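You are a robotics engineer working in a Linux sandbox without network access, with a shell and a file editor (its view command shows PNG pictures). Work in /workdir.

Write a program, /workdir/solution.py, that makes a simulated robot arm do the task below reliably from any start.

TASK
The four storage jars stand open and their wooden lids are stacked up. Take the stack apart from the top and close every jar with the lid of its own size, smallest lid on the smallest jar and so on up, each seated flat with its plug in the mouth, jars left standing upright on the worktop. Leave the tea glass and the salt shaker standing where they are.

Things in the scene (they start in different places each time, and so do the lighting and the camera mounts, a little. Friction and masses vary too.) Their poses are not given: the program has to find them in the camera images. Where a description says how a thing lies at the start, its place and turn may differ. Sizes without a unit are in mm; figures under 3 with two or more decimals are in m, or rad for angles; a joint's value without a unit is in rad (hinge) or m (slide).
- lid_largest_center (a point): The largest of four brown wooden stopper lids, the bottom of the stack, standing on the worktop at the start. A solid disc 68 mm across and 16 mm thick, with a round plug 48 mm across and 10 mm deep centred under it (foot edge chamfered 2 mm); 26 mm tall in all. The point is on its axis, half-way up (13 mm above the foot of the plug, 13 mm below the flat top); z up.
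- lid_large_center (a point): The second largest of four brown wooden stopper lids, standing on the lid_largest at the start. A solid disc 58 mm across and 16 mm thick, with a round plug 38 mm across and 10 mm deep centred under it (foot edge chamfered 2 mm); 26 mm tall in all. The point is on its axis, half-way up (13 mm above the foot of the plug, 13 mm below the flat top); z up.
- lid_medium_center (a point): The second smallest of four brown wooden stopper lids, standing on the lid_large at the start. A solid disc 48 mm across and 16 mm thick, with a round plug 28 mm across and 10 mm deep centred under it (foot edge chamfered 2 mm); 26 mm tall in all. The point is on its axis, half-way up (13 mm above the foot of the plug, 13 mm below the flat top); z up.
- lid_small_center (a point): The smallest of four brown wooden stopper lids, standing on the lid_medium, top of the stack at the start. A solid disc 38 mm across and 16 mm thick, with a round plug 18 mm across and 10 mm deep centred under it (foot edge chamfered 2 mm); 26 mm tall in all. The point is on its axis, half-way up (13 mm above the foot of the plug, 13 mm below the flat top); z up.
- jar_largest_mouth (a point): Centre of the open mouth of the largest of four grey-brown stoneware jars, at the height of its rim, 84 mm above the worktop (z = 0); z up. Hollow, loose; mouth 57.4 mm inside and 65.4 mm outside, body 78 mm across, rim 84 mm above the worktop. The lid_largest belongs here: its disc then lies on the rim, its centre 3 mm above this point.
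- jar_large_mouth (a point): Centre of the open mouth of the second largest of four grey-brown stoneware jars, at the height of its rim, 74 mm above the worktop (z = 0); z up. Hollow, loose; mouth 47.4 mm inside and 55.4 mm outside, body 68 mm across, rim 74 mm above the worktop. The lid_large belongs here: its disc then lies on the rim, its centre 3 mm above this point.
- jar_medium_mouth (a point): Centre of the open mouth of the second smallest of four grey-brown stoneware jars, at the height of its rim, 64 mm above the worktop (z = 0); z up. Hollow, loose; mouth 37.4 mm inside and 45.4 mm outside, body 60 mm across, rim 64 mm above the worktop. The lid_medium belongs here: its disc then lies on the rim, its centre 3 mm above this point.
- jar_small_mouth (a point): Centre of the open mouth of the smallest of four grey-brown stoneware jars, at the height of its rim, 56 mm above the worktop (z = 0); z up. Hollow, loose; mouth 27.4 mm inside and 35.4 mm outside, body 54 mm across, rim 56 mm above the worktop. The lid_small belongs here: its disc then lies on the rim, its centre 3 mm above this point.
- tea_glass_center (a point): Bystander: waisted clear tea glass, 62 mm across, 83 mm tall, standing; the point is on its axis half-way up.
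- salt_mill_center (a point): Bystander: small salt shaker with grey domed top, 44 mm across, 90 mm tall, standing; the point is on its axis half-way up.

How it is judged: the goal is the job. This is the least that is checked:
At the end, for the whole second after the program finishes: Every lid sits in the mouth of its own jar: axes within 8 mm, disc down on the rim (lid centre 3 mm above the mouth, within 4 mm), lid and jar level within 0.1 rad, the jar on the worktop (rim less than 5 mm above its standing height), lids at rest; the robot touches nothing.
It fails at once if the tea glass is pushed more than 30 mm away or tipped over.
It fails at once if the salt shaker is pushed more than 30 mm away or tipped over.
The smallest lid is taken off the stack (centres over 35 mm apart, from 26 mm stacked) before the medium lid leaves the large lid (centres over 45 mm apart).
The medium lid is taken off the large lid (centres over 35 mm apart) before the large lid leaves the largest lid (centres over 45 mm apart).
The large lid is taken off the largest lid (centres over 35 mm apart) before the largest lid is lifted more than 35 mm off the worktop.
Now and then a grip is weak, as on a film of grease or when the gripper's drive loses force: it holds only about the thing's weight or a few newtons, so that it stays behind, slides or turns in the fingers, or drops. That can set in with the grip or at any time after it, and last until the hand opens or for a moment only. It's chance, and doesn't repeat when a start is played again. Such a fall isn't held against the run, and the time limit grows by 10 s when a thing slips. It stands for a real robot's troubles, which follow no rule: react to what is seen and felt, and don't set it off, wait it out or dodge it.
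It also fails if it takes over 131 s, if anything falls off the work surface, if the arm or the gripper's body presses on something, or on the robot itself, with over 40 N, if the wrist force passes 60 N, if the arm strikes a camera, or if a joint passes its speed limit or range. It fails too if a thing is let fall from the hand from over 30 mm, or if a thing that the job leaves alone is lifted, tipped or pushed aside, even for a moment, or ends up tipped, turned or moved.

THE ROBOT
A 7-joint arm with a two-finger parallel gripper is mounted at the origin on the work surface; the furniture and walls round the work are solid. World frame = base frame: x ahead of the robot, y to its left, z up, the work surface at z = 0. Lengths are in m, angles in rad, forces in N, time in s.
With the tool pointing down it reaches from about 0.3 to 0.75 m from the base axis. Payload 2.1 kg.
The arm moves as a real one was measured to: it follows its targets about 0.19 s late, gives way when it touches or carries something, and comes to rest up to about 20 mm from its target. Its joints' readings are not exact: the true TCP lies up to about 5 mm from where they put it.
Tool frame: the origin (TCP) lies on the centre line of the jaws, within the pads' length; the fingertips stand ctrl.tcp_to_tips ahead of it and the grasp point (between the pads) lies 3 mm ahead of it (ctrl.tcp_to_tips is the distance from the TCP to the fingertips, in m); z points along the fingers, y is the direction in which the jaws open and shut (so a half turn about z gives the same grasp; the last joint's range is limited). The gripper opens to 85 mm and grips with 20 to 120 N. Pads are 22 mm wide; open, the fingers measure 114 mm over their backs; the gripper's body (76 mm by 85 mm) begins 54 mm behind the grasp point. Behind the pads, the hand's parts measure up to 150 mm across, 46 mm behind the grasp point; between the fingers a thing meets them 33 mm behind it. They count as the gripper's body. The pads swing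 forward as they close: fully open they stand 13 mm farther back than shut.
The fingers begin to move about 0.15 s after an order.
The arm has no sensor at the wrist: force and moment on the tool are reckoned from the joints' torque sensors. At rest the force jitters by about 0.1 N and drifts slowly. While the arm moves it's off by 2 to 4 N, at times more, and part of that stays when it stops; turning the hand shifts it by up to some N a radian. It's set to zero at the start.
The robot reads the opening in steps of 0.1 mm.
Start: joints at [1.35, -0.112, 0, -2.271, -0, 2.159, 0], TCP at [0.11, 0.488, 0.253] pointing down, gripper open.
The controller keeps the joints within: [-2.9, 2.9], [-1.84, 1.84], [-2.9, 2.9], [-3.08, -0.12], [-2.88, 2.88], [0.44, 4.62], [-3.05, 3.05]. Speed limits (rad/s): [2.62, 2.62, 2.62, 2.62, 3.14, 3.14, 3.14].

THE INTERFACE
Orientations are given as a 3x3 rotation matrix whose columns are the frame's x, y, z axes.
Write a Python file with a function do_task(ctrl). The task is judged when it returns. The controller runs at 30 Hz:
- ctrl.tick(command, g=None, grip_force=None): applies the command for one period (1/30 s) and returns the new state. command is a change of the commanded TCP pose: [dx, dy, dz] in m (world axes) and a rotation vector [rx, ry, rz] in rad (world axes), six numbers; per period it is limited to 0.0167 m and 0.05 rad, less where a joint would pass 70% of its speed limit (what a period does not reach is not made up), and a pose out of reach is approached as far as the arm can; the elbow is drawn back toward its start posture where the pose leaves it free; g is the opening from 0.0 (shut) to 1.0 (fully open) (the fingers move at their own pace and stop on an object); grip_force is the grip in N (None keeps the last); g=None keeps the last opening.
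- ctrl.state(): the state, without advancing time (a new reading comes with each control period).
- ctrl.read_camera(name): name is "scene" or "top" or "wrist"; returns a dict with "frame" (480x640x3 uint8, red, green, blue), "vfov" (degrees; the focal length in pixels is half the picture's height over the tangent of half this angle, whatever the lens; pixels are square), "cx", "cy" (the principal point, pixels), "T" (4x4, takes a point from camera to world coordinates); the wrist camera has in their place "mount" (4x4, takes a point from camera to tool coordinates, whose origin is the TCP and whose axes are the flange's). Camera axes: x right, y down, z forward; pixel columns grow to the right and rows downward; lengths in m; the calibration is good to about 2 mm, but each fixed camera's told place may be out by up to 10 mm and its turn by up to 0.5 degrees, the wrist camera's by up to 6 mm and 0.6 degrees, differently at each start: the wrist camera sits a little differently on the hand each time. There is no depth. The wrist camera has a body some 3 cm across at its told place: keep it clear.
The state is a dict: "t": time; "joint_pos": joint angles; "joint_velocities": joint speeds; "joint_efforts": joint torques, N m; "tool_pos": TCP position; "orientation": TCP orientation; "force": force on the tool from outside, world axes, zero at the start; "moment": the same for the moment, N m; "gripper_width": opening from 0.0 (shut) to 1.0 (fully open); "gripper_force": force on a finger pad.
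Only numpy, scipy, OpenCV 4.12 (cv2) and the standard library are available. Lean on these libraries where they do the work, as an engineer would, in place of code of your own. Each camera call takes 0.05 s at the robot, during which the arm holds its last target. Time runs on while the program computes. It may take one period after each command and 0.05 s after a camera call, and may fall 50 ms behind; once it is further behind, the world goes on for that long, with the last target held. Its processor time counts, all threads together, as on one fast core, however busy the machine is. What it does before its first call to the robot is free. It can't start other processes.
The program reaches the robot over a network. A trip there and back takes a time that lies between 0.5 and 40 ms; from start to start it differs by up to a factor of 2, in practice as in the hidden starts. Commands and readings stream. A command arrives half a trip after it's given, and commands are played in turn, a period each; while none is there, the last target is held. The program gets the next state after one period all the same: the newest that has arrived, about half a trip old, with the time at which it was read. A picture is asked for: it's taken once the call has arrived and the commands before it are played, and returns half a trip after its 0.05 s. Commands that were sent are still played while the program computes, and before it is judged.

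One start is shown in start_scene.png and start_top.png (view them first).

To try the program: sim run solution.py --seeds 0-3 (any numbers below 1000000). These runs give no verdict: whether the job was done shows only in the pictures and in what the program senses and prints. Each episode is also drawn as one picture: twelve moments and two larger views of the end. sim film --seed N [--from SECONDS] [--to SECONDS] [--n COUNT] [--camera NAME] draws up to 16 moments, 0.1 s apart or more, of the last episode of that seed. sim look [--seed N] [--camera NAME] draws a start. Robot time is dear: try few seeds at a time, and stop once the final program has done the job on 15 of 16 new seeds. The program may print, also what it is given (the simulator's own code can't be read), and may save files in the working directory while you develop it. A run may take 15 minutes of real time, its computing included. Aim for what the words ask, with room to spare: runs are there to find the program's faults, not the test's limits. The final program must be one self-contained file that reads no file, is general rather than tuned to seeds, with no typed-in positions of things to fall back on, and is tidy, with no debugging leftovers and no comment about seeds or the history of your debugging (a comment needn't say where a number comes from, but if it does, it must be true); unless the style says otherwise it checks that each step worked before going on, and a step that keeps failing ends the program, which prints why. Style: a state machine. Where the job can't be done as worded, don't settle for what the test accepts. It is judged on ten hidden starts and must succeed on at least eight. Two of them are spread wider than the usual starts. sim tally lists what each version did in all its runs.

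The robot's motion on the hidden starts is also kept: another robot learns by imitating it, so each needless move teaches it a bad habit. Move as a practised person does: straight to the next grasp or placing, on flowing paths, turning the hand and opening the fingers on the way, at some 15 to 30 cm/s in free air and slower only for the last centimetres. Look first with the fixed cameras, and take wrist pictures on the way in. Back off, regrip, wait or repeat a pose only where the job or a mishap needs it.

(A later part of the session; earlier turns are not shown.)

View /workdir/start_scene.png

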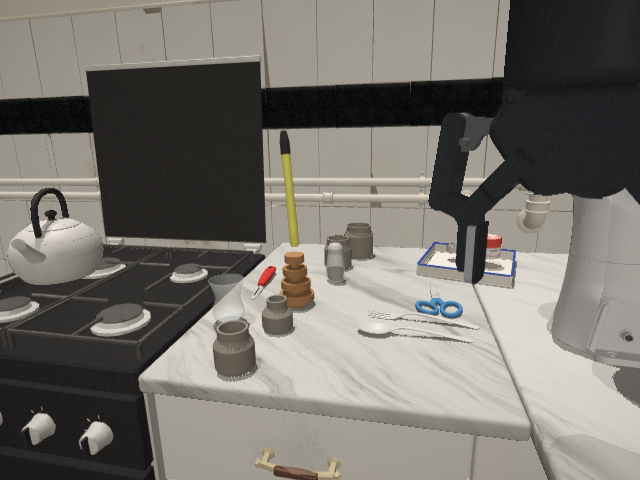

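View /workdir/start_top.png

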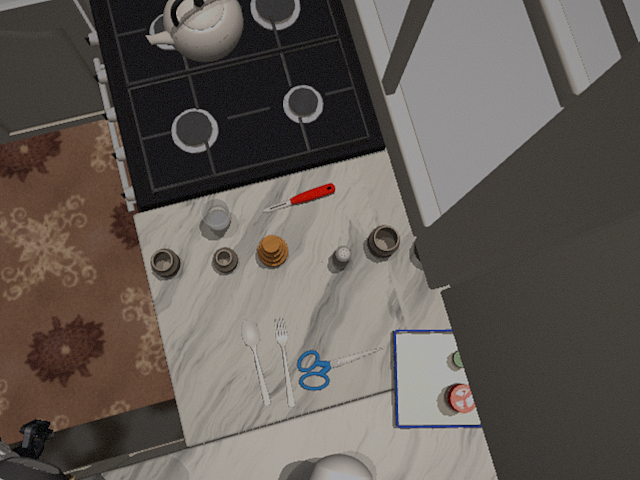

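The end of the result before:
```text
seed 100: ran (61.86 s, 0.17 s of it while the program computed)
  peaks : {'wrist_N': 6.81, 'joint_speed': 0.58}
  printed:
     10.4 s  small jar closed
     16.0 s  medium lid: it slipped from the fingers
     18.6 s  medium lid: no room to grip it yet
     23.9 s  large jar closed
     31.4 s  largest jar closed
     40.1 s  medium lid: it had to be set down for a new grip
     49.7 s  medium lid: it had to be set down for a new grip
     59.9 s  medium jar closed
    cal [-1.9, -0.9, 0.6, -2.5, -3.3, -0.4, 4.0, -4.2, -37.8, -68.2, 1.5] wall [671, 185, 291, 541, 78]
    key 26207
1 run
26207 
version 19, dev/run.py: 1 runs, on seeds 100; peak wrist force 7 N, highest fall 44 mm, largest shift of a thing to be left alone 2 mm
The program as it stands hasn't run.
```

```bash
cd /workdir && sim run solution.py --seeds 105-109 | grep -v drawn | sed 's/(forces smoothed.*limit)//'; sim tally | tail -2
```

```text
seed 105: ran (33.87 s)
  peaks : {'wrist_N': 7.56, 'joint_speed': 0.34}
  printed:
      7.5 s  small jar closed
     15.8 s  medium jar closed
     23.9 s  large jar closed
     31.9 s  largest jar closed
seed 106: ran (30.4 s, 0.06 s of it while the program computed)
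  peaks : {'wrist_N': 8.83, 'joint_speed': 0.39}
  printed:
      8.0 s  small jar closed
     15.9 s  medium jar closed
     22.6 s  large jar closed
     28.4 s  largest jar closed
seed 107: ran (33.58 s, 0.06 s of it while the program computed)
  peaks : {'wrist_N': 6.81, 'joint_speed': 0.32}
  printed:
      9.7 s  small jar closed
     18.0 s  medium jar closed
     25.4 s  large jar closed
     31.7 s  largest jar closed
seed 108: ran (32.39 s, 0.05 s of it while the program computed)
  peaks : {'wrist_N': 8.23, 'joint_speed': 0.49}
  printed:
      9.0 s  small jar closed
     15.8 s  medium jar closed
     23.0 s  large jar closed
     30.4 s  largest jar closed
seed 109: ran (31.58 s)
  peaks : {'wrist_N': 7.39, 'joint_speed': 0.34}
  printed:
      9.3 s  small jar closed
     15.8 s  medium jar closed
     22.1 s  large jar closed
     29.7 s  largest jar closed
5 run
version 19, dev/run.py: 1 runs, on seeds 100; peak wrist force 7 N, highest fall 44 mm, largest shift of a thing to be left alone 2 mm
version 20, solution.py as it stands: 5 runs, on seeds 105-109; peak wrist force 9 N, highest fall 0 mm, largest shift of a thing to be left alone 2 mm
```

```bash
cd /workdir && cat > dev/ends.py <<'E'
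import sys,glob,os,cv2,numpy as np
ims=[]
for s in sys.argv[1:]:
    f=max(glob.glob('pics/film_*_%s.png'%s),key=os.path.getmtime); im=cv2.imread(f)
    sc=cv2.resize(im[450:675,900:1200][55:205,20:260],(720,450),interpolation=cv2.INTER_CUBIC)
    t=np.hstack([sc,im[675:,600:][:, 60:540],cv2.resize(im[675:,:600],(600,450))[:,80:520]]); cv2.putText(t,s,(5,30),0,1,(0,255,0),2); ims.append(t)
cv2.imwrite('o.png',np.vstack(ims))
E
python3 dev/ends.py 105 106 107 108 109
```

View /workdir/o.png

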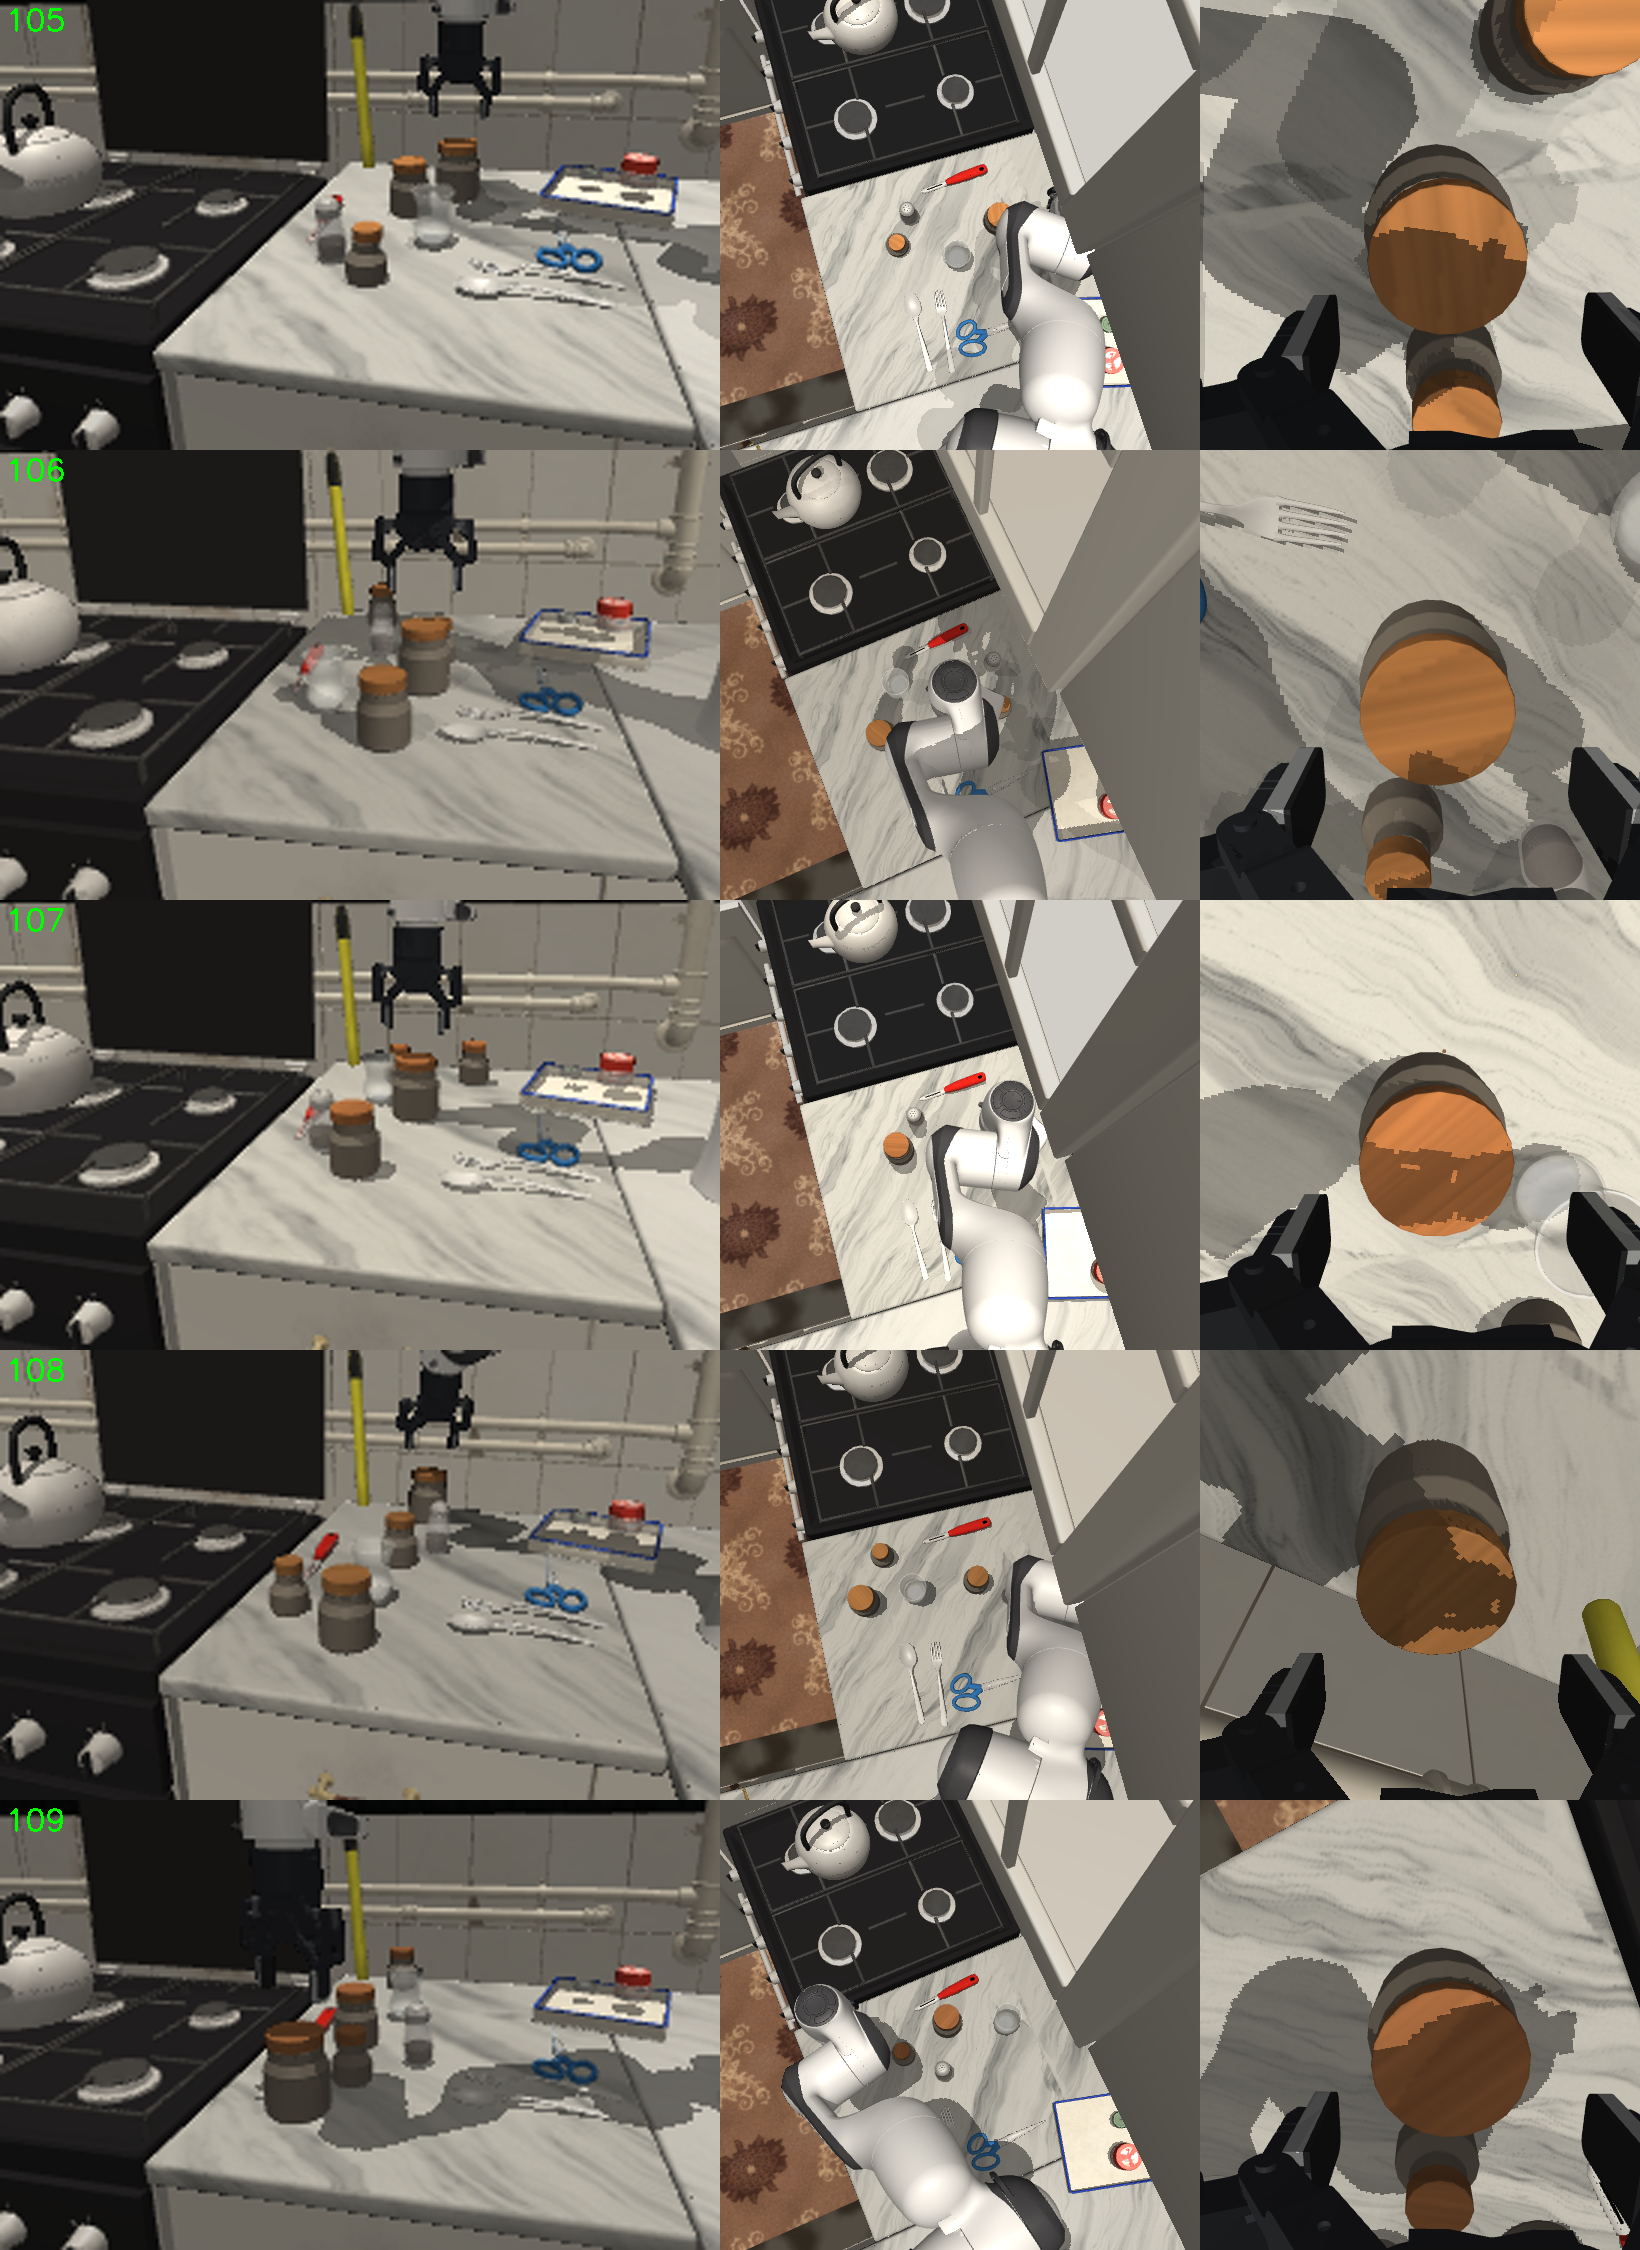

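```bash
cd /workdir && sed -n '/^class Job/,$p' solution.py
```

```bash
cd /workdir && grep -n '#' solution.py | cut -c1-170; sed -n '/def lose/,/def lids_in_place/p' solution.py
```

```text
class Job:
    """The state machine; each state is a method that returns the next one.

    survey -> reach -> grasp -> carry -> seat -> check -> reach (next lid) ... -> withdraw
    A lost lid leads to dropped -> recover -> reach, and to put_off if there is no room to grip it.
    A plug that catches on the rim leads to lift_off -> carry; a lid held askew, to set_down -> recover.
    """

    def __init__(self, ctrl):
        self.ctrl = ctrl
        self.map = self.arm = None
        self.lid = 0                  # the lid in work
        self.held = None              # foot of the held lid's axis, in tool axes
        self.gripped = None           # the same as it was when the fingers closed
        self.gone = False             # the last picture showed no lid between the fingers
        self.upright = False          # the lid was let go plug down, so it can't lie upside down
        self.stance = np.zeros(2)     # yaw and lean at the next stop
        self.level = 0.0              # the lean at which the lid, once gripped, is level
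        self.resolve = 0.0            # what a change of stance must gain, growing during a hop
        self.cramped = False          # there is no room to grip the fallen lid
        self.chores = deque()         # computing left over from a picture, done a piece a period
        self.failures = Counter()

    def run(self):
        state = self.survey
        while state is not None:
            state = state()

    def note(self, text):
        print("%5.1f s  %s" % (self.arm.state["t"], text))

    def failed(self, why):
        """Count a mishap, and give up if it keeps happening."""
        why = "%s lid: %s" % (NAMES[self.lid], why)
        self.failures[why] += 1
        self.note(why)
        if self.failures[why] >= TRIES:
            raise GiveUp("%s (%d times)" % (why, TRIES))
        return self.failures[why]

    def name(self, mark):
        return "the %s %s" % (NAMES[self.lid], "jar" if mark < Map.LID else "lid")

    # -------------------------------------------------------------- looking
    def look(self):
        """A wrist picture; returns its view and its wooden borders, those of a held lid left out."""
        before = self.ctrl.state()
        shot = self.ctrl.read_camera("wrist")
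        view = self.map.wrist_view(shot, before, self.ctrl.state())
        wood = view.borders(view.wood, 900, 5)
        if self.held is not None:
            wood = self.see_held(view, wood)
        self.map.see(view, wood)
        if abs(self.arm.pose[4]) < 0.55:
            self.chores = deque([lambda: self.map.see_shaker(view), lambda: self.map.see_glass(view)])
        return view, wood

    def see_held(self, view, wood):
        """Measure where the lid sits in the fingers."""
        frame = view.hand @ hand_frame(0, self.level).T
        expected = view.tcp + view.hand @ self.gripped
        face = view.project(expected + (LID_POINTS[self.lid] * (0.5, 0.5, 0) + DISC_Z * UP) @ frame.T)
        self.gone = sample(view.wood, face).mean() < 0.3
        if not wood:
            return wood
        border = np.vstack(wood)
        fit = Fit(view, border, LID_SHAPE[self.lid], expected, height_slack=0.0008, reach=16.0, sharp=2.0, rounds=8, frame=frame)
        if fit.arc >= 0.25 and fit.support > 15 and np.linalg.norm(fit.place - expected) < 0.014:
            self.held = (fit.place - view.tcp) @ view.hand
        rest = border[np.abs(fit.miss) > 8]
        return [rest] if len(rest) >= 12 else []

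    def lost_grip(self):
        return self.gone or abs(self.arm.width - 2 * LID_R[self.lid]) > 0.005

    # -------------------------------------------------------------- where to go
    def opening_for(self, spare):
        return min(2 * LID_R[self.lid] + spare, MAX_OPENING)

    def pick_poses(self, foot, axis, yaws, leans):
        """Poses with the fingertips on the disc's rim, the pads' corners clear of the worktop."""
        frames = hand_frame(yaws, leans)
        square = -frames[:, :, 2] @ axis > 0.85
        tips = foot + np.outer(DISC_Z - GRIP_DEPTH * square, axis)
        tips[:, 2] = np.maximum(tips[:, 2], self.map.x[Map.TABLE] + 0.003 + 0.011 * np.abs(np.sin(leans)))
        return np.column_stack([tips - frames[:, :, 2] * tips_ahead(2 * LID_R[self.lid]), yaws, leans])

    def put_poses(self, foot, yaws, lean):
        """Poses that bring the held lid's foot to a point."""
        return np.column_stack([foot - hand_frame(yaws, lean) @ self.held, yaws, np.full(len(yaws), lean)])

    def seat_foot(self, jar_foot):
        return jar_foot + (JAR_H[self.lid] - PLUG_H) * UP

    def held_points(self, frame):
        """The held lid's rims relative to the TCP, for a hand turned as `frame`."""
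        return (self.held + (LID_POINTS[self.lid] + DISC_Z * UP) @ hand_frame(0, self.level)) @ frame.T

    def hang(self):
        """How far the lowest part, lid or fingertip, is below the TCP."""
        frame = hand_frame(*self.arm.ref[3:])
        tips = -frame[2, 2] * tips_ahead(self.arm.width) + 0.011 * abs(frame[2, 0])
        return tips if self.held is None else max(tips, -self.held_points(frame)[:, 2].min())

    def whereabouts(self, mark, searched):
        """The foot of a jar or lid, or failing that the next place to look for it."""
        if self.map.known[mark]:
            return self.map.place(mark)
        if mark < Map.LID:
            likely = [xy for xy, i in sorted(self.map.hints, key=lambda h: abs(h[1] - mark))]
        else:
            likely = self.map.trail
        sweep = [WALL_POINT + depth * WALL_NORMAL + along * ALONG_WALL for depth, along in
                 ((0.13, 0.19), (0.13, 0.07), (0.15, 0.29), (0.35, 0.27), (0.35, 0.12), (0.56, 0.15), (0.56, 0.3))]
        for xy in likely + sweep:
            xy = xy + max(0.11 - from_wall(xy), 0) * WALL_NORMAL
            if all(distance(xy, done) > 0.03 for done in searched):
                return np.append(xy, self.map.rest[self.lid] if mark >= Map.LID else 0.0)
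        raise GiveUp("%s is nowhere to be seen" % self.name(mark))

    def room(self, mark, spare):
        return Room(self.opening_for(spare), self.map.mount[:3, 3], self.map.obstacles(mark))

    @staticmethod
    def in_range(yaws, foot, limit=2.3):
        """Which turns of the hand keep the last joint well within its range."""
        return (np.abs(yaws - np.arctan2(foot[1], foot[0])) < limit) & (np.abs(yaws) < limit + 0.1)

    def yaws(self, foot):
        yaws = self.stance[0] + 0.16 * np.arange(-32, 33)
        return yaws[self.in_range(yaws, foot)]

    def nearer_wall(self, mark, foot):
        """A place that's only roughly known is planned for as if it were closer to the wall."""
        doubt = min(self.map.doubt(mark), 0.03) if self.map.known[mark] else 0.04
        return foot - np.append(WALL_NORMAL, 0) * np.clip(from_wall(foot[:2]) - 0.065, 0, doubt)

    def ways_to_grip(self, foot, axis):
        """Rows of (yaw, lean, level). The jaws must close on a diameter of the disc that lies flat."""
        tilt = np.arccos(np.clip(axis[2], -1, 1))
        if tilt < 0.1:
            return np.array([(yaw, lean, lean) for yaw in self.yaws(foot) for lean in LEANS])
        if tilt > 3:
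            return np.array([(yaw, lean, lean - np.pi) for yaw in self.yaws(foot) for lean in (0.0, 0.4, MAX_LEAN)])
        ways = []
        for sign in (1, -1):
            yaw = np.arctan2(-sign * axis[1], -sign * axis[0])
            leans = [0.0, sign * 0.4, sign * MAX_LEAN] if tilt > 1 else [level + sign * tilt for level in (-0.3, -0.15) + LEANS]
            ways += [(yaw, lean, lean - sign * tilt) for lean in leans if abs(lean) <= MAX_LEAN and self.in_range(yaw, foot, 2.5)]
        return np.array(ways)

    def choose(self, cost, yaws, leans):
        """Take the best stance, turning the hand no more than needed and ever less ready to change the plan."""
        change = 0.5 * np.abs(yaws - self.stance[0]) + 0.8 * np.abs(leans - self.stance[1])
        k = (cost + change + self.resolve * (change > 0.07)).argmin()
        self.resolve = 2 * self.resolve + 1 if change[k] > 0.07 else self.resolve + 0.3
        self.stance = np.array([yaws[k], leans[k]])
        return k

    def rate_grips(self, foot, axis):
        """Cost and clearance of each way to grip. The lid must come level at the jar, so the lean has to suit the jar too."""
        yaw, lean, level = self.ways_to_grip(foot, axis).T
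        cost, spare = self.room(Map.LID + self.lid, PICK_SPARE).cost(self.pick_poses(foot, axis, yaw, lean), self.arm)
        if axis[2] > 0.5:
            seat = self.seat_foot(self.nearer_wall(self.lid, self.whereabouts(self.lid, [])))
            levels, which = np.unique(level.round(3), return_inverse=True)
            yaws = self.yaws(seat)
            poses = self.pick_poses(seat, UP, np.tile(yaws, len(levels)), np.repeat(levels, len(yaws)))
            later = self.room(self.lid, RELEASE_SPARE).cost(poses)[0].reshape(len(levels), -1)
            cost += (later[which] + 0.45 * np.abs(yaw[:, None] - yaws)).min(1) + np.maximum(2.5 * level, -5 * level)
        else:
            cost += 6 * (np.abs(lean) < MAX_LEAN)
        return yaw, lean, level, cost, spare

    def plan_pick(self, foot):
        """The stance for the grasp; where a fallen lid seems to leave no room, one for a closer look from above."""
        foot = self.nearer_wall(Map.LID + self.lid, foot)
        yaw, lean, level, cost, spare = self.rate_grips(foot, self.map.axis)
        self.cramped = self.map.fallen == self.lid and spare.max() < -0.005
        if self.cramped:
            yaw, lean, level, cost, spare = self.rate_grips(foot + CLEAR_Z * UP, UP)
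        self.level = level[self.choose(cost + 100 * (spare < min(spare.max(), -0.005)), yaw, lean)]

    def plan_place(self, foot):
        seat = self.seat_foot(self.nearer_wall(self.lid, foot))
        yaws = self.yaws(seat)
        cost, _ = self.room(self.lid, RELEASE_SPARE).cost(self.put_poses(seat, yaws, self.level), self.arm)
        self.choose(cost, yaws, np.full(len(yaws), self.level))

    def plan_set_down(self):
        """A free spot nearby and the stance that leaves the lid on its plug, or tipping onto it.

        A lid taken upside down from a tight spot can't be turned that far, and is put down as it was.
        """
        lean = np.clip(self.level, TIP_LEAN, MAX_LEAN) if self.level > MAX_LEAN - np.pi - 0.1 else self.level + np.pi
        grid = np.array([(along, depth) for along in np.arange(0.12, 0.30, 0.04) for depth in np.arange(0.22, 0.63, 0.04)])
        spots = WALL_POINT + grid @ np.array([ALONG_WALL, WALL_NORMAL])
        room = self.room(None, RELEASE_SPARE)
        free = (np.linalg.norm(spots[:, None] - room.things[:, :2], axis=2) - room.things[:, 2]).min(1) - LID_R[self.lid]
        crowding = (np.maximum(0.05 - free, 0) / 0.012) ** 2 + 3 * np.linalg.norm(spots - self.arm.ref[:2], axis=1)
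        frame = hand_frame(0, lean)
        z = self.map.x[Map.TABLE] + (frame @ self.held)[2] - self.held_points(frame)[:, 2].min()
        options = []
        for k in np.argsort(crowding + 100 * (spots[:, 0] < 0.42))[:16]:
            poses = self.put_poses(np.append(spots[k], z), self.yaws(spots[k]), lean)
            cost = room.cost(poses, self.arm)[0] + 0.5 * np.abs(poses[:, 3] - self.stance[0]) + crowding[k]
            options.append((cost.min(), poses[cost.argmin()]))
        return min(options, key=lambda option: option[0])[1]

    def pick_goal(self, foot):
        return self.pick_poses(foot, self.map.axis, self.stance[:1], self.stance[1:])[0]

    def place_goal(self, foot):
        return self.put_poses(self.seat_foot(foot), self.stance[:1], self.level)[0]

    # -------------------------------------------------------------- moves
    def travel(self, mark, goal_of, plan, hover, tolerance, watch):
        """Hop to a jar or lid, looking on the way, until the hand is lined up `hover()` above its goal.

        `watch` is called each period; a state it returns ends the hop and is passed on.
        """
        arm, world, searched, settled = self.arm, self.map, [], 0
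        self.resolve = 0.0
        looks = deque([0.11, LAST_LOOK] if world.located(mark) and all(world.seen[:4]) else [0.30, 0.16, 0.07, LAST_LOOK])
        plan(self.whereabouts(mark, searched))
        deadline = arm.state["t"] + 25
        while arm.state["t"] < deadline:
            foot = self.whereabouts(mark, searched)
            goal = goal_of(foot)
            travel_z = world.x[Map.TABLE] + CLEAR_Z + self.hang() + (0 if world.known[mark] else 0.025)
            hover_z = goal[2] + hover() if world.located(mark) else max(travel_z, goal[2] + hover() + 0.02)
            arm.arc(goal, hover_z, travel_z)
            gap = arm.gap_to(goal, actual=True)
            aloft = arm.pose[2] > travel_z - 0.02 or (gap < 0.03 and world.located(mark))
            if looks and gap < looks[0] and aloft:
                while looks and gap < looks[0]:
                    looks.popleft()
                self.look()
                if gap < LAST_LOOK and mark % 4 != world.fallen and world.seen[mark] > 1:
                    self.chores.clear()
                else:
                    self.resolve += 1.5 * (gap < LAST_LOOK)
                    self.chores.append(lambda: plan(self.whereabouts(mark, searched)))
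            elif self.chores:
                self.chores.popleft()()
            interrupt = watch()
            if interrupt is not None:
                return interrupt
            if looks or self.chores:
                continue
            foot = self.whereabouts(mark, searched)
            goal = goal_of(foot)
            if arm.gap_to(goal, actual=True) > 0.02:
                looks.append(LAST_LOOK)
            elif world.located(mark):
                settled += 1
                if distance(arm.pose, goal) < tolerance * (1 + settled / 45) and arm.ref[2] < goal[2] + hover() + 0.008:
                    return None
            else:
                searched.append(foot)
                world.forget(mark)
                self.resolve = 0.0
                looks = deque([0.16, 0.07, LAST_LOOK])
                plan(self.whereabouts(mark, searched))
        raise GiveUp("the hand can't get over %s" % self.name(mark))

    def lower(self, goal):
        """Down until something carries the lid; returns how far above the goal that was."""
        arm = self.arm
        baseline, stalled = np.median(arm.forces, 0)[2], 0
        arm.trimming[2] = 0
        for _ in range(75):
            z = arm.pose[2]
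            arm.toward(goal, goal[2] - 0.005, climb=CREEP, ease=8.0)
            stalled = stalled + 1 if z - arm.pose[2] < 0.0002 and arm.ref[2] < goal[2] - 0.003 else 0
            if self.lost_grip() or arm.push()[2] - baseline > 5 or stalled >= 2:
                break
        arm.trimming[2] = 1
        return arm.pose[2] - goal[2]

    def let_go(self):
        arm = self.arm
        here, z = arm.ref.copy(), arm.pose[2] - 0.001
        arm.opening = self.opening_for(RELEASE_SPARE)
        for _ in range(45):
            arm.toward(here, z, climb=CREEP)
            if arm.width > 2 * LID_R[self.lid] + 0.002:
                self.held = None
                return
        raise GiveUp("the fingers don't open")

    def rise(self, over, z):
        for _ in range(120):
            self.arm.toward(over, z)
            if self.arm.pose[2] > z - 0.006 and self.arm.gap_to(over, actual=True) < 0.015:
                return
        raise GiveUp("the hand doesn't rise")

    def next_lid(self):
        """The lid in work is on its jar: on to the top of the stack, then to any that were put off."""
        world = self.map
        self.note("%s jar closed" % NAMES[self.lid])
        world.closed.append(self.lid)
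        if world.stacked:
            self.lid = world.stacked[0]
        elif len(world.closed) < 4:
            self.lid = min(set(range(4)) - set(world.closed))
            world.lose(self.lid, world.waiting.get(self.lid, self.arm.pose))
        else:
            return self.withdraw
        return self.reach

    # -------------------------------------------------------------- states
    def survey(self):
        top, scene, wrist = (self.ctrl.read_camera(name) for name in ("top", "scene", "wrist"))
        self.map = Map(wrist["mount"])
        self.map.calibrate(wrist)
        self.map.survey(top, scene)
        self.arm = Arm(self.ctrl, self.map.hand)
        return self.reach

    def reach(self):
        """To the lid in work, setting the fingers for it once they are clear of the last one."""
        arm, world = self.arm, self.map
        clear_z = arm.pose[2] + 0.018

        def watch():
            if arm.pose[2] > min(clear_z, CLEAR_Z):
                arm.opening = self.opening_for(PICK_SPARE)

        def hover():
            return CLEAR_Z if self.cramped else 0.020 + LID_R[self.lid] * np.hypot(*world.axis[:2])

        self.travel(Map.LID + self.lid, self.pick_goal, self.plan_pick, hover, 0.003, watch)
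        return self.put_off if self.cramped else self.grasp

    def put_off(self):
        """No room for the hand at a fallen lid; there may be once the rest of the stack is gone."""
        world = self.map
        if not world.stacked or world.rest[self.lid] > 0.04:
            raise GiveUp("the %s lid has fallen where the hand can't get at it" % NAMES[self.lid])
        self.failed("no room to grip it yet")
        world.put_off(self.lid)
        self.lid = world.stacked[0]
        return self.reach

    def grasp(self):
        arm, world, i = self.arm, self.map, self.lid
        goal = self.pick_goal(world.place(Map.LID + i))
        baseline = np.median(arm.forces, 0)[2]
        for _ in range(75):
            arm.toward(goal, goal[2], climb=1.4 * CREEP, ease=8.0)
            if arm.pose[2] < goal[2] + 0.006:
                break
            if arm.push()[2] - baseline > 8 or arm.pose[2] - arm.ideal[2] > 0.012:
                self.failed("the fingers met something on the way down")
                return self.recover
        arm.opening, widths = 0.0, deque(maxlen=3)
        for _ in range(45):
            arm.toward(goal, goal[2], climb=CREEP)
            widths.append(arm.width)
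            if arm.width < 2 * LID_R[i] + 0.002 and (np.ptp(widths) < 0.0004 or arm.width < 2 * LID_R[i] - 0.005):
                break
        self.gone = False
        if self.lost_grip():
            self.failed("the fingers didn't close on it")
            return self.recover
        self.held = self.gripped = (world.place(Map.LID + i) - arm.pose[:3]) @ arm.frame * (1, 0, 1)
        world.take_off(i)
        return self.carry if abs(self.level) < 0.5 else self.set_down

    def carry(self):
        def watch():
            return self.dropped if self.lost_grip() else None

        return self.travel(self.lid, self.place_goal, self.plan_place, lambda: PLUG_H + 0.008, 0.002, watch) or self.seat

    def seat(self):
        """Down into the mouth; stopping a plug's depth too high means the plug has met the rim."""
        goal = self.place_goal(self.map.place(self.lid))
        height = self.lower(goal)
        if self.lost_grip():
            return self.dropped
        if height > 0.006:
            self.map.loosen(self.lid, 0.004)
            return self.lift_off if self.failed("its plug caught on the rim") % 2 else self.set_down
        self.let_go()
        return self.check

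    def check(self):
        """A picture of the released lid, taken in the moment before the lagging arm follows the order to rise."""
        arm, i, here = self.arm, self.lid, self.arm.ref.copy()
        for _ in range(4):
            arm.toward(here, here[2] + 0.05)
        view, wood = self.look()
        self.chores.clear()
        seat = self.seat_foot(self.map.place(i))
        if wood:
            fit = Fit(view, np.vstack(wood), LID_SHAPE[i], seat, height_slack=0.004, reach=16.0, sharp=2.0, rounds=8)
            if fit.arc >= 0.25 and distance(fit.place, seat) < 0.0065 and -0.007 < fit.place[2] - seat[2] < 0.004:
                return self.next_lid()
        self.upright = True
        self.failed("it doesn't look seated")
        return self.recover

    def lift_off(self):
        """Far enough up for a fresh look at the jar."""
        self.rise(self.arm.ref.copy(), self.arm.pose[2] + 0.025)
        return self.carry

    def set_down(self):
        """Stand the lid on the worktop for a fresh grip."""
        arm, goal = self.arm, self.plan_set_down()
        self.stance = goal[3:]
        for _ in range(300):
            arm.arc(goal, goal[2] + 0.015, self.map.x[Map.TABLE] + CLEAR_Z + self.hang())
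            if self.lost_grip():
                return self.dropped
            if arm.gap_to(goal, actual=True) < 0.008 and arm.ref[2] < goal[2] + 0.025:
                break
        else:
            raise GiveUp("the hand can't get to a free spot for the %s lid" % NAMES[self.lid])
        if self.lower(goal) > 0.012 and not self.lost_grip():
            self.failed("something lay where it was to be set down")
            self.map.low.append(arm.pose[:2] + (arm.frame @ self.held)[:2])
            return self.set_down
        self.let_go()
        self.upright = abs(self.level - goal[4]) < 0.3
        self.failed("it had to be set down for a new grip")
        return self.recover

    def dropped(self):
        self.failed("it slipped from the fingers")
        return self.recover

    def recover(self):
        """Draw back a little and find the lid again."""
        arm, world, i = self.arm, self.map, self.lid
        over = arm.ref.copy()
        fell_at = arm.pose[:2] + 0.15 * arm.ideal_rate[:2]
        over[:2] += 0.1 * arm.velocity[:2]
        self.held, self.gone, arm.opening = None, False, self.opening_for(PICK_SPARE)
        world.lose(i, fell_at, -2.0 if self.upright else 0.0)
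        self.upright = False
        self.rise(over, min(arm.pose[2] + 0.04, 0.19))
        self.look()
        if not world.known[Map.LID + i] and len(world.trail) == 1:
            world.spot_fallen(self.ctrl.read_camera("top"))
        elif world.known[Map.LID + i] and world.axis[2] > 0.99:
            foot = world.place(Map.LID + i)
            seat = self.seat_foot(world.place(i))
            if world.known[i] and distance(foot, seat) < 0.007 and abs(foot[2] - seat[2]) < 0.004:
                world.take_off(i)
                return self.next_lid()
        return self.reach

    def withdraw(self):
        self.rise(self.arm.ref.copy(), self.arm.pose[2] + 0.05)


def do_task(ctrl):
    try:
        Job(ctrl).run()
    except GiveUp as why:
        print("Stopping:", why)
```

```text
15:# ------------------------------------------------------------------ sizes, smallest first, in m
19:DISC_Z = (LID_H + PLUG_H) / 2                       # from a lid's foot to the middle of its disc
23:GLASS, SHAKER = (0.031, 0.083), (0.022, 0.090)      # radius, height
26:# ------------------------------------------------------------------ the kitchen's fixed parts
29:WORKTOP_LENGTH, WORKTOP_DEPTH = 0.41, 0.71          # from WALL_POINT to the stove and to the front edge
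35:# ------------------------------------------------------------------ the arm
37:TOOL_LENGTH = 0.258                                 # LINKS are modified DH rows: a, d, alpha in quarter turns
43:# ------------------------------------------------------------------ motion
46:TURN_ARM = 0.22          # a radian of turn counts as this much travel
47:CLEAR_Z = 0.115          # whatever is lowest, lid or fingertips, travels at this height
48:GRIP_DEPTH = 0.004       # fingertips below the middle of the disc
50:LEANS = (0.0, 0.15, 0.3, 0.45)      # near the wall the hand leans away from it
51:MAX_LEAN, TIP_LEAN = 0.82, -1.1     # for gripping a fallen lid, and for tipping one back onto its plug
52:PICK_SPARE, RELEASE_SPARE = 0.017, 0.012    # opening beyond the lid's diameter
53:LAST_LOOK = 0.012        # the last picture of a hop is taken this close to the goal
90:# ================================================================== vision
100:             for r in np.multiply(LID_R, 0.994)]      # the lids are faceted, so they look a little smaller
379:# ================================================================== the map
384:    JAR, LID = 0, 4      # first landmark of each kind
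392:        self.rest = [(3 - i) * LID_H for i in range(4)]      # height of each lid's foot
394:        self.hints = []                                      # jar-like patches whose size isn't sure
395:        self.from_top, self.from_wrist = {}, {}              # places by camera, of jars, GLASS and SHAKER
397:        self.low = []                                        # points on low things, such as the knife's red handle
398:        self.fallen, self.axis, self.trail = None, UP, []    # a lid that got away, its axis, where it may be
399:        self.left, self.upturned = None, 0.0                 # where that lid last stood; evidence that it's upside down
400:        self.waiting = {}                                    # fallen lids put off till later, with their places
461:    # -------------------------------------------------------------- fixed cameras
525:    # -------------------------------------------------------------- wrist camera
566:        range_error = np.hypot(0.002, 0.025 * np.linalg.norm(speed))     # blur spoils the apparent size
755:# ================================================================== room for the hand
836:# ================================================================== the arm
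846:    NUDGE = np.array([0.004, 0.002, 0.002, 0.006, 0.012, 0.012])    # outward, sideways, up, and the three angles
946:# ================================================================== the job
958:        self.lid = 0                  # the lid in work
959:        self.held = None              # foot of the held lid's axis, in tool axes
960:        self.gripped = None           # the same as it was when the fingers closed
961:        self.gone = False             # the last picture showed no lid between the fingers
962:        self.upright = False          # the lid was let go plug down, so it can't lie upside down
963:        self.stance = np.zeros(2)     # yaw and lean at the next stop
964:        self.level = 0.0              # the lean at which the lid, once gripped, is level
965:        self.resolve = 0.0            # what a change of stance must gain, growing during a hop
966:        self.cramped = False          # there is no room to grip the fallen lid
967:        self.chores = deque()         # computing left over from a picture, done a piece a period
990:    # -------------------------------------------------------------- looking
1022:    # -------------------------------------------------------------- where to go
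1162:    # -------------------------------------------------------------- moves
1259:    # -------------------------------------------------------------- states
    def lose(self, lid, near, upturned=0.0):
        upright = self.known[self.LID + lid] and self.axis[2] > 0.99 and lid not in self.waiting
        self.left = self.place(self.LID + lid) if upright else None
        self.waiting.pop(lid, None)
        for group in (self.stacked, self.closed):
            if lid in group:
                group.remove(lid)
        self.fallen, self.axis, self.trail, self.upturned = lid, UP, [near[:2]], upturned
        self.forget(self.LID + lid)

    def put_off(self, lid):
        self.waiting[lid] = (self.place(self.LID + lid) + DISC_Z * self.axis)[:2]
        self.fallen, self.axis, self.trail = None, UP, []

    def take_off(self, lid):
        """The lid no longer lies where it was; those under it may have been dragged a little."""
        if lid in self.stacked:
            self.stacked.remove(lid)
        for other in self.stacked:
            self.loosen(self.LID + other, 0.001)
        self.fallen, self.axis, self.trail = None, UP, []

    def forget(self, mark):
        for other in range(self.LID, self.LID + 4) if mark - self.LID in self.stacked else [mark]:
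            self.known[other], self.seen[other] = False, 0

    def lids_in_place(self):
```

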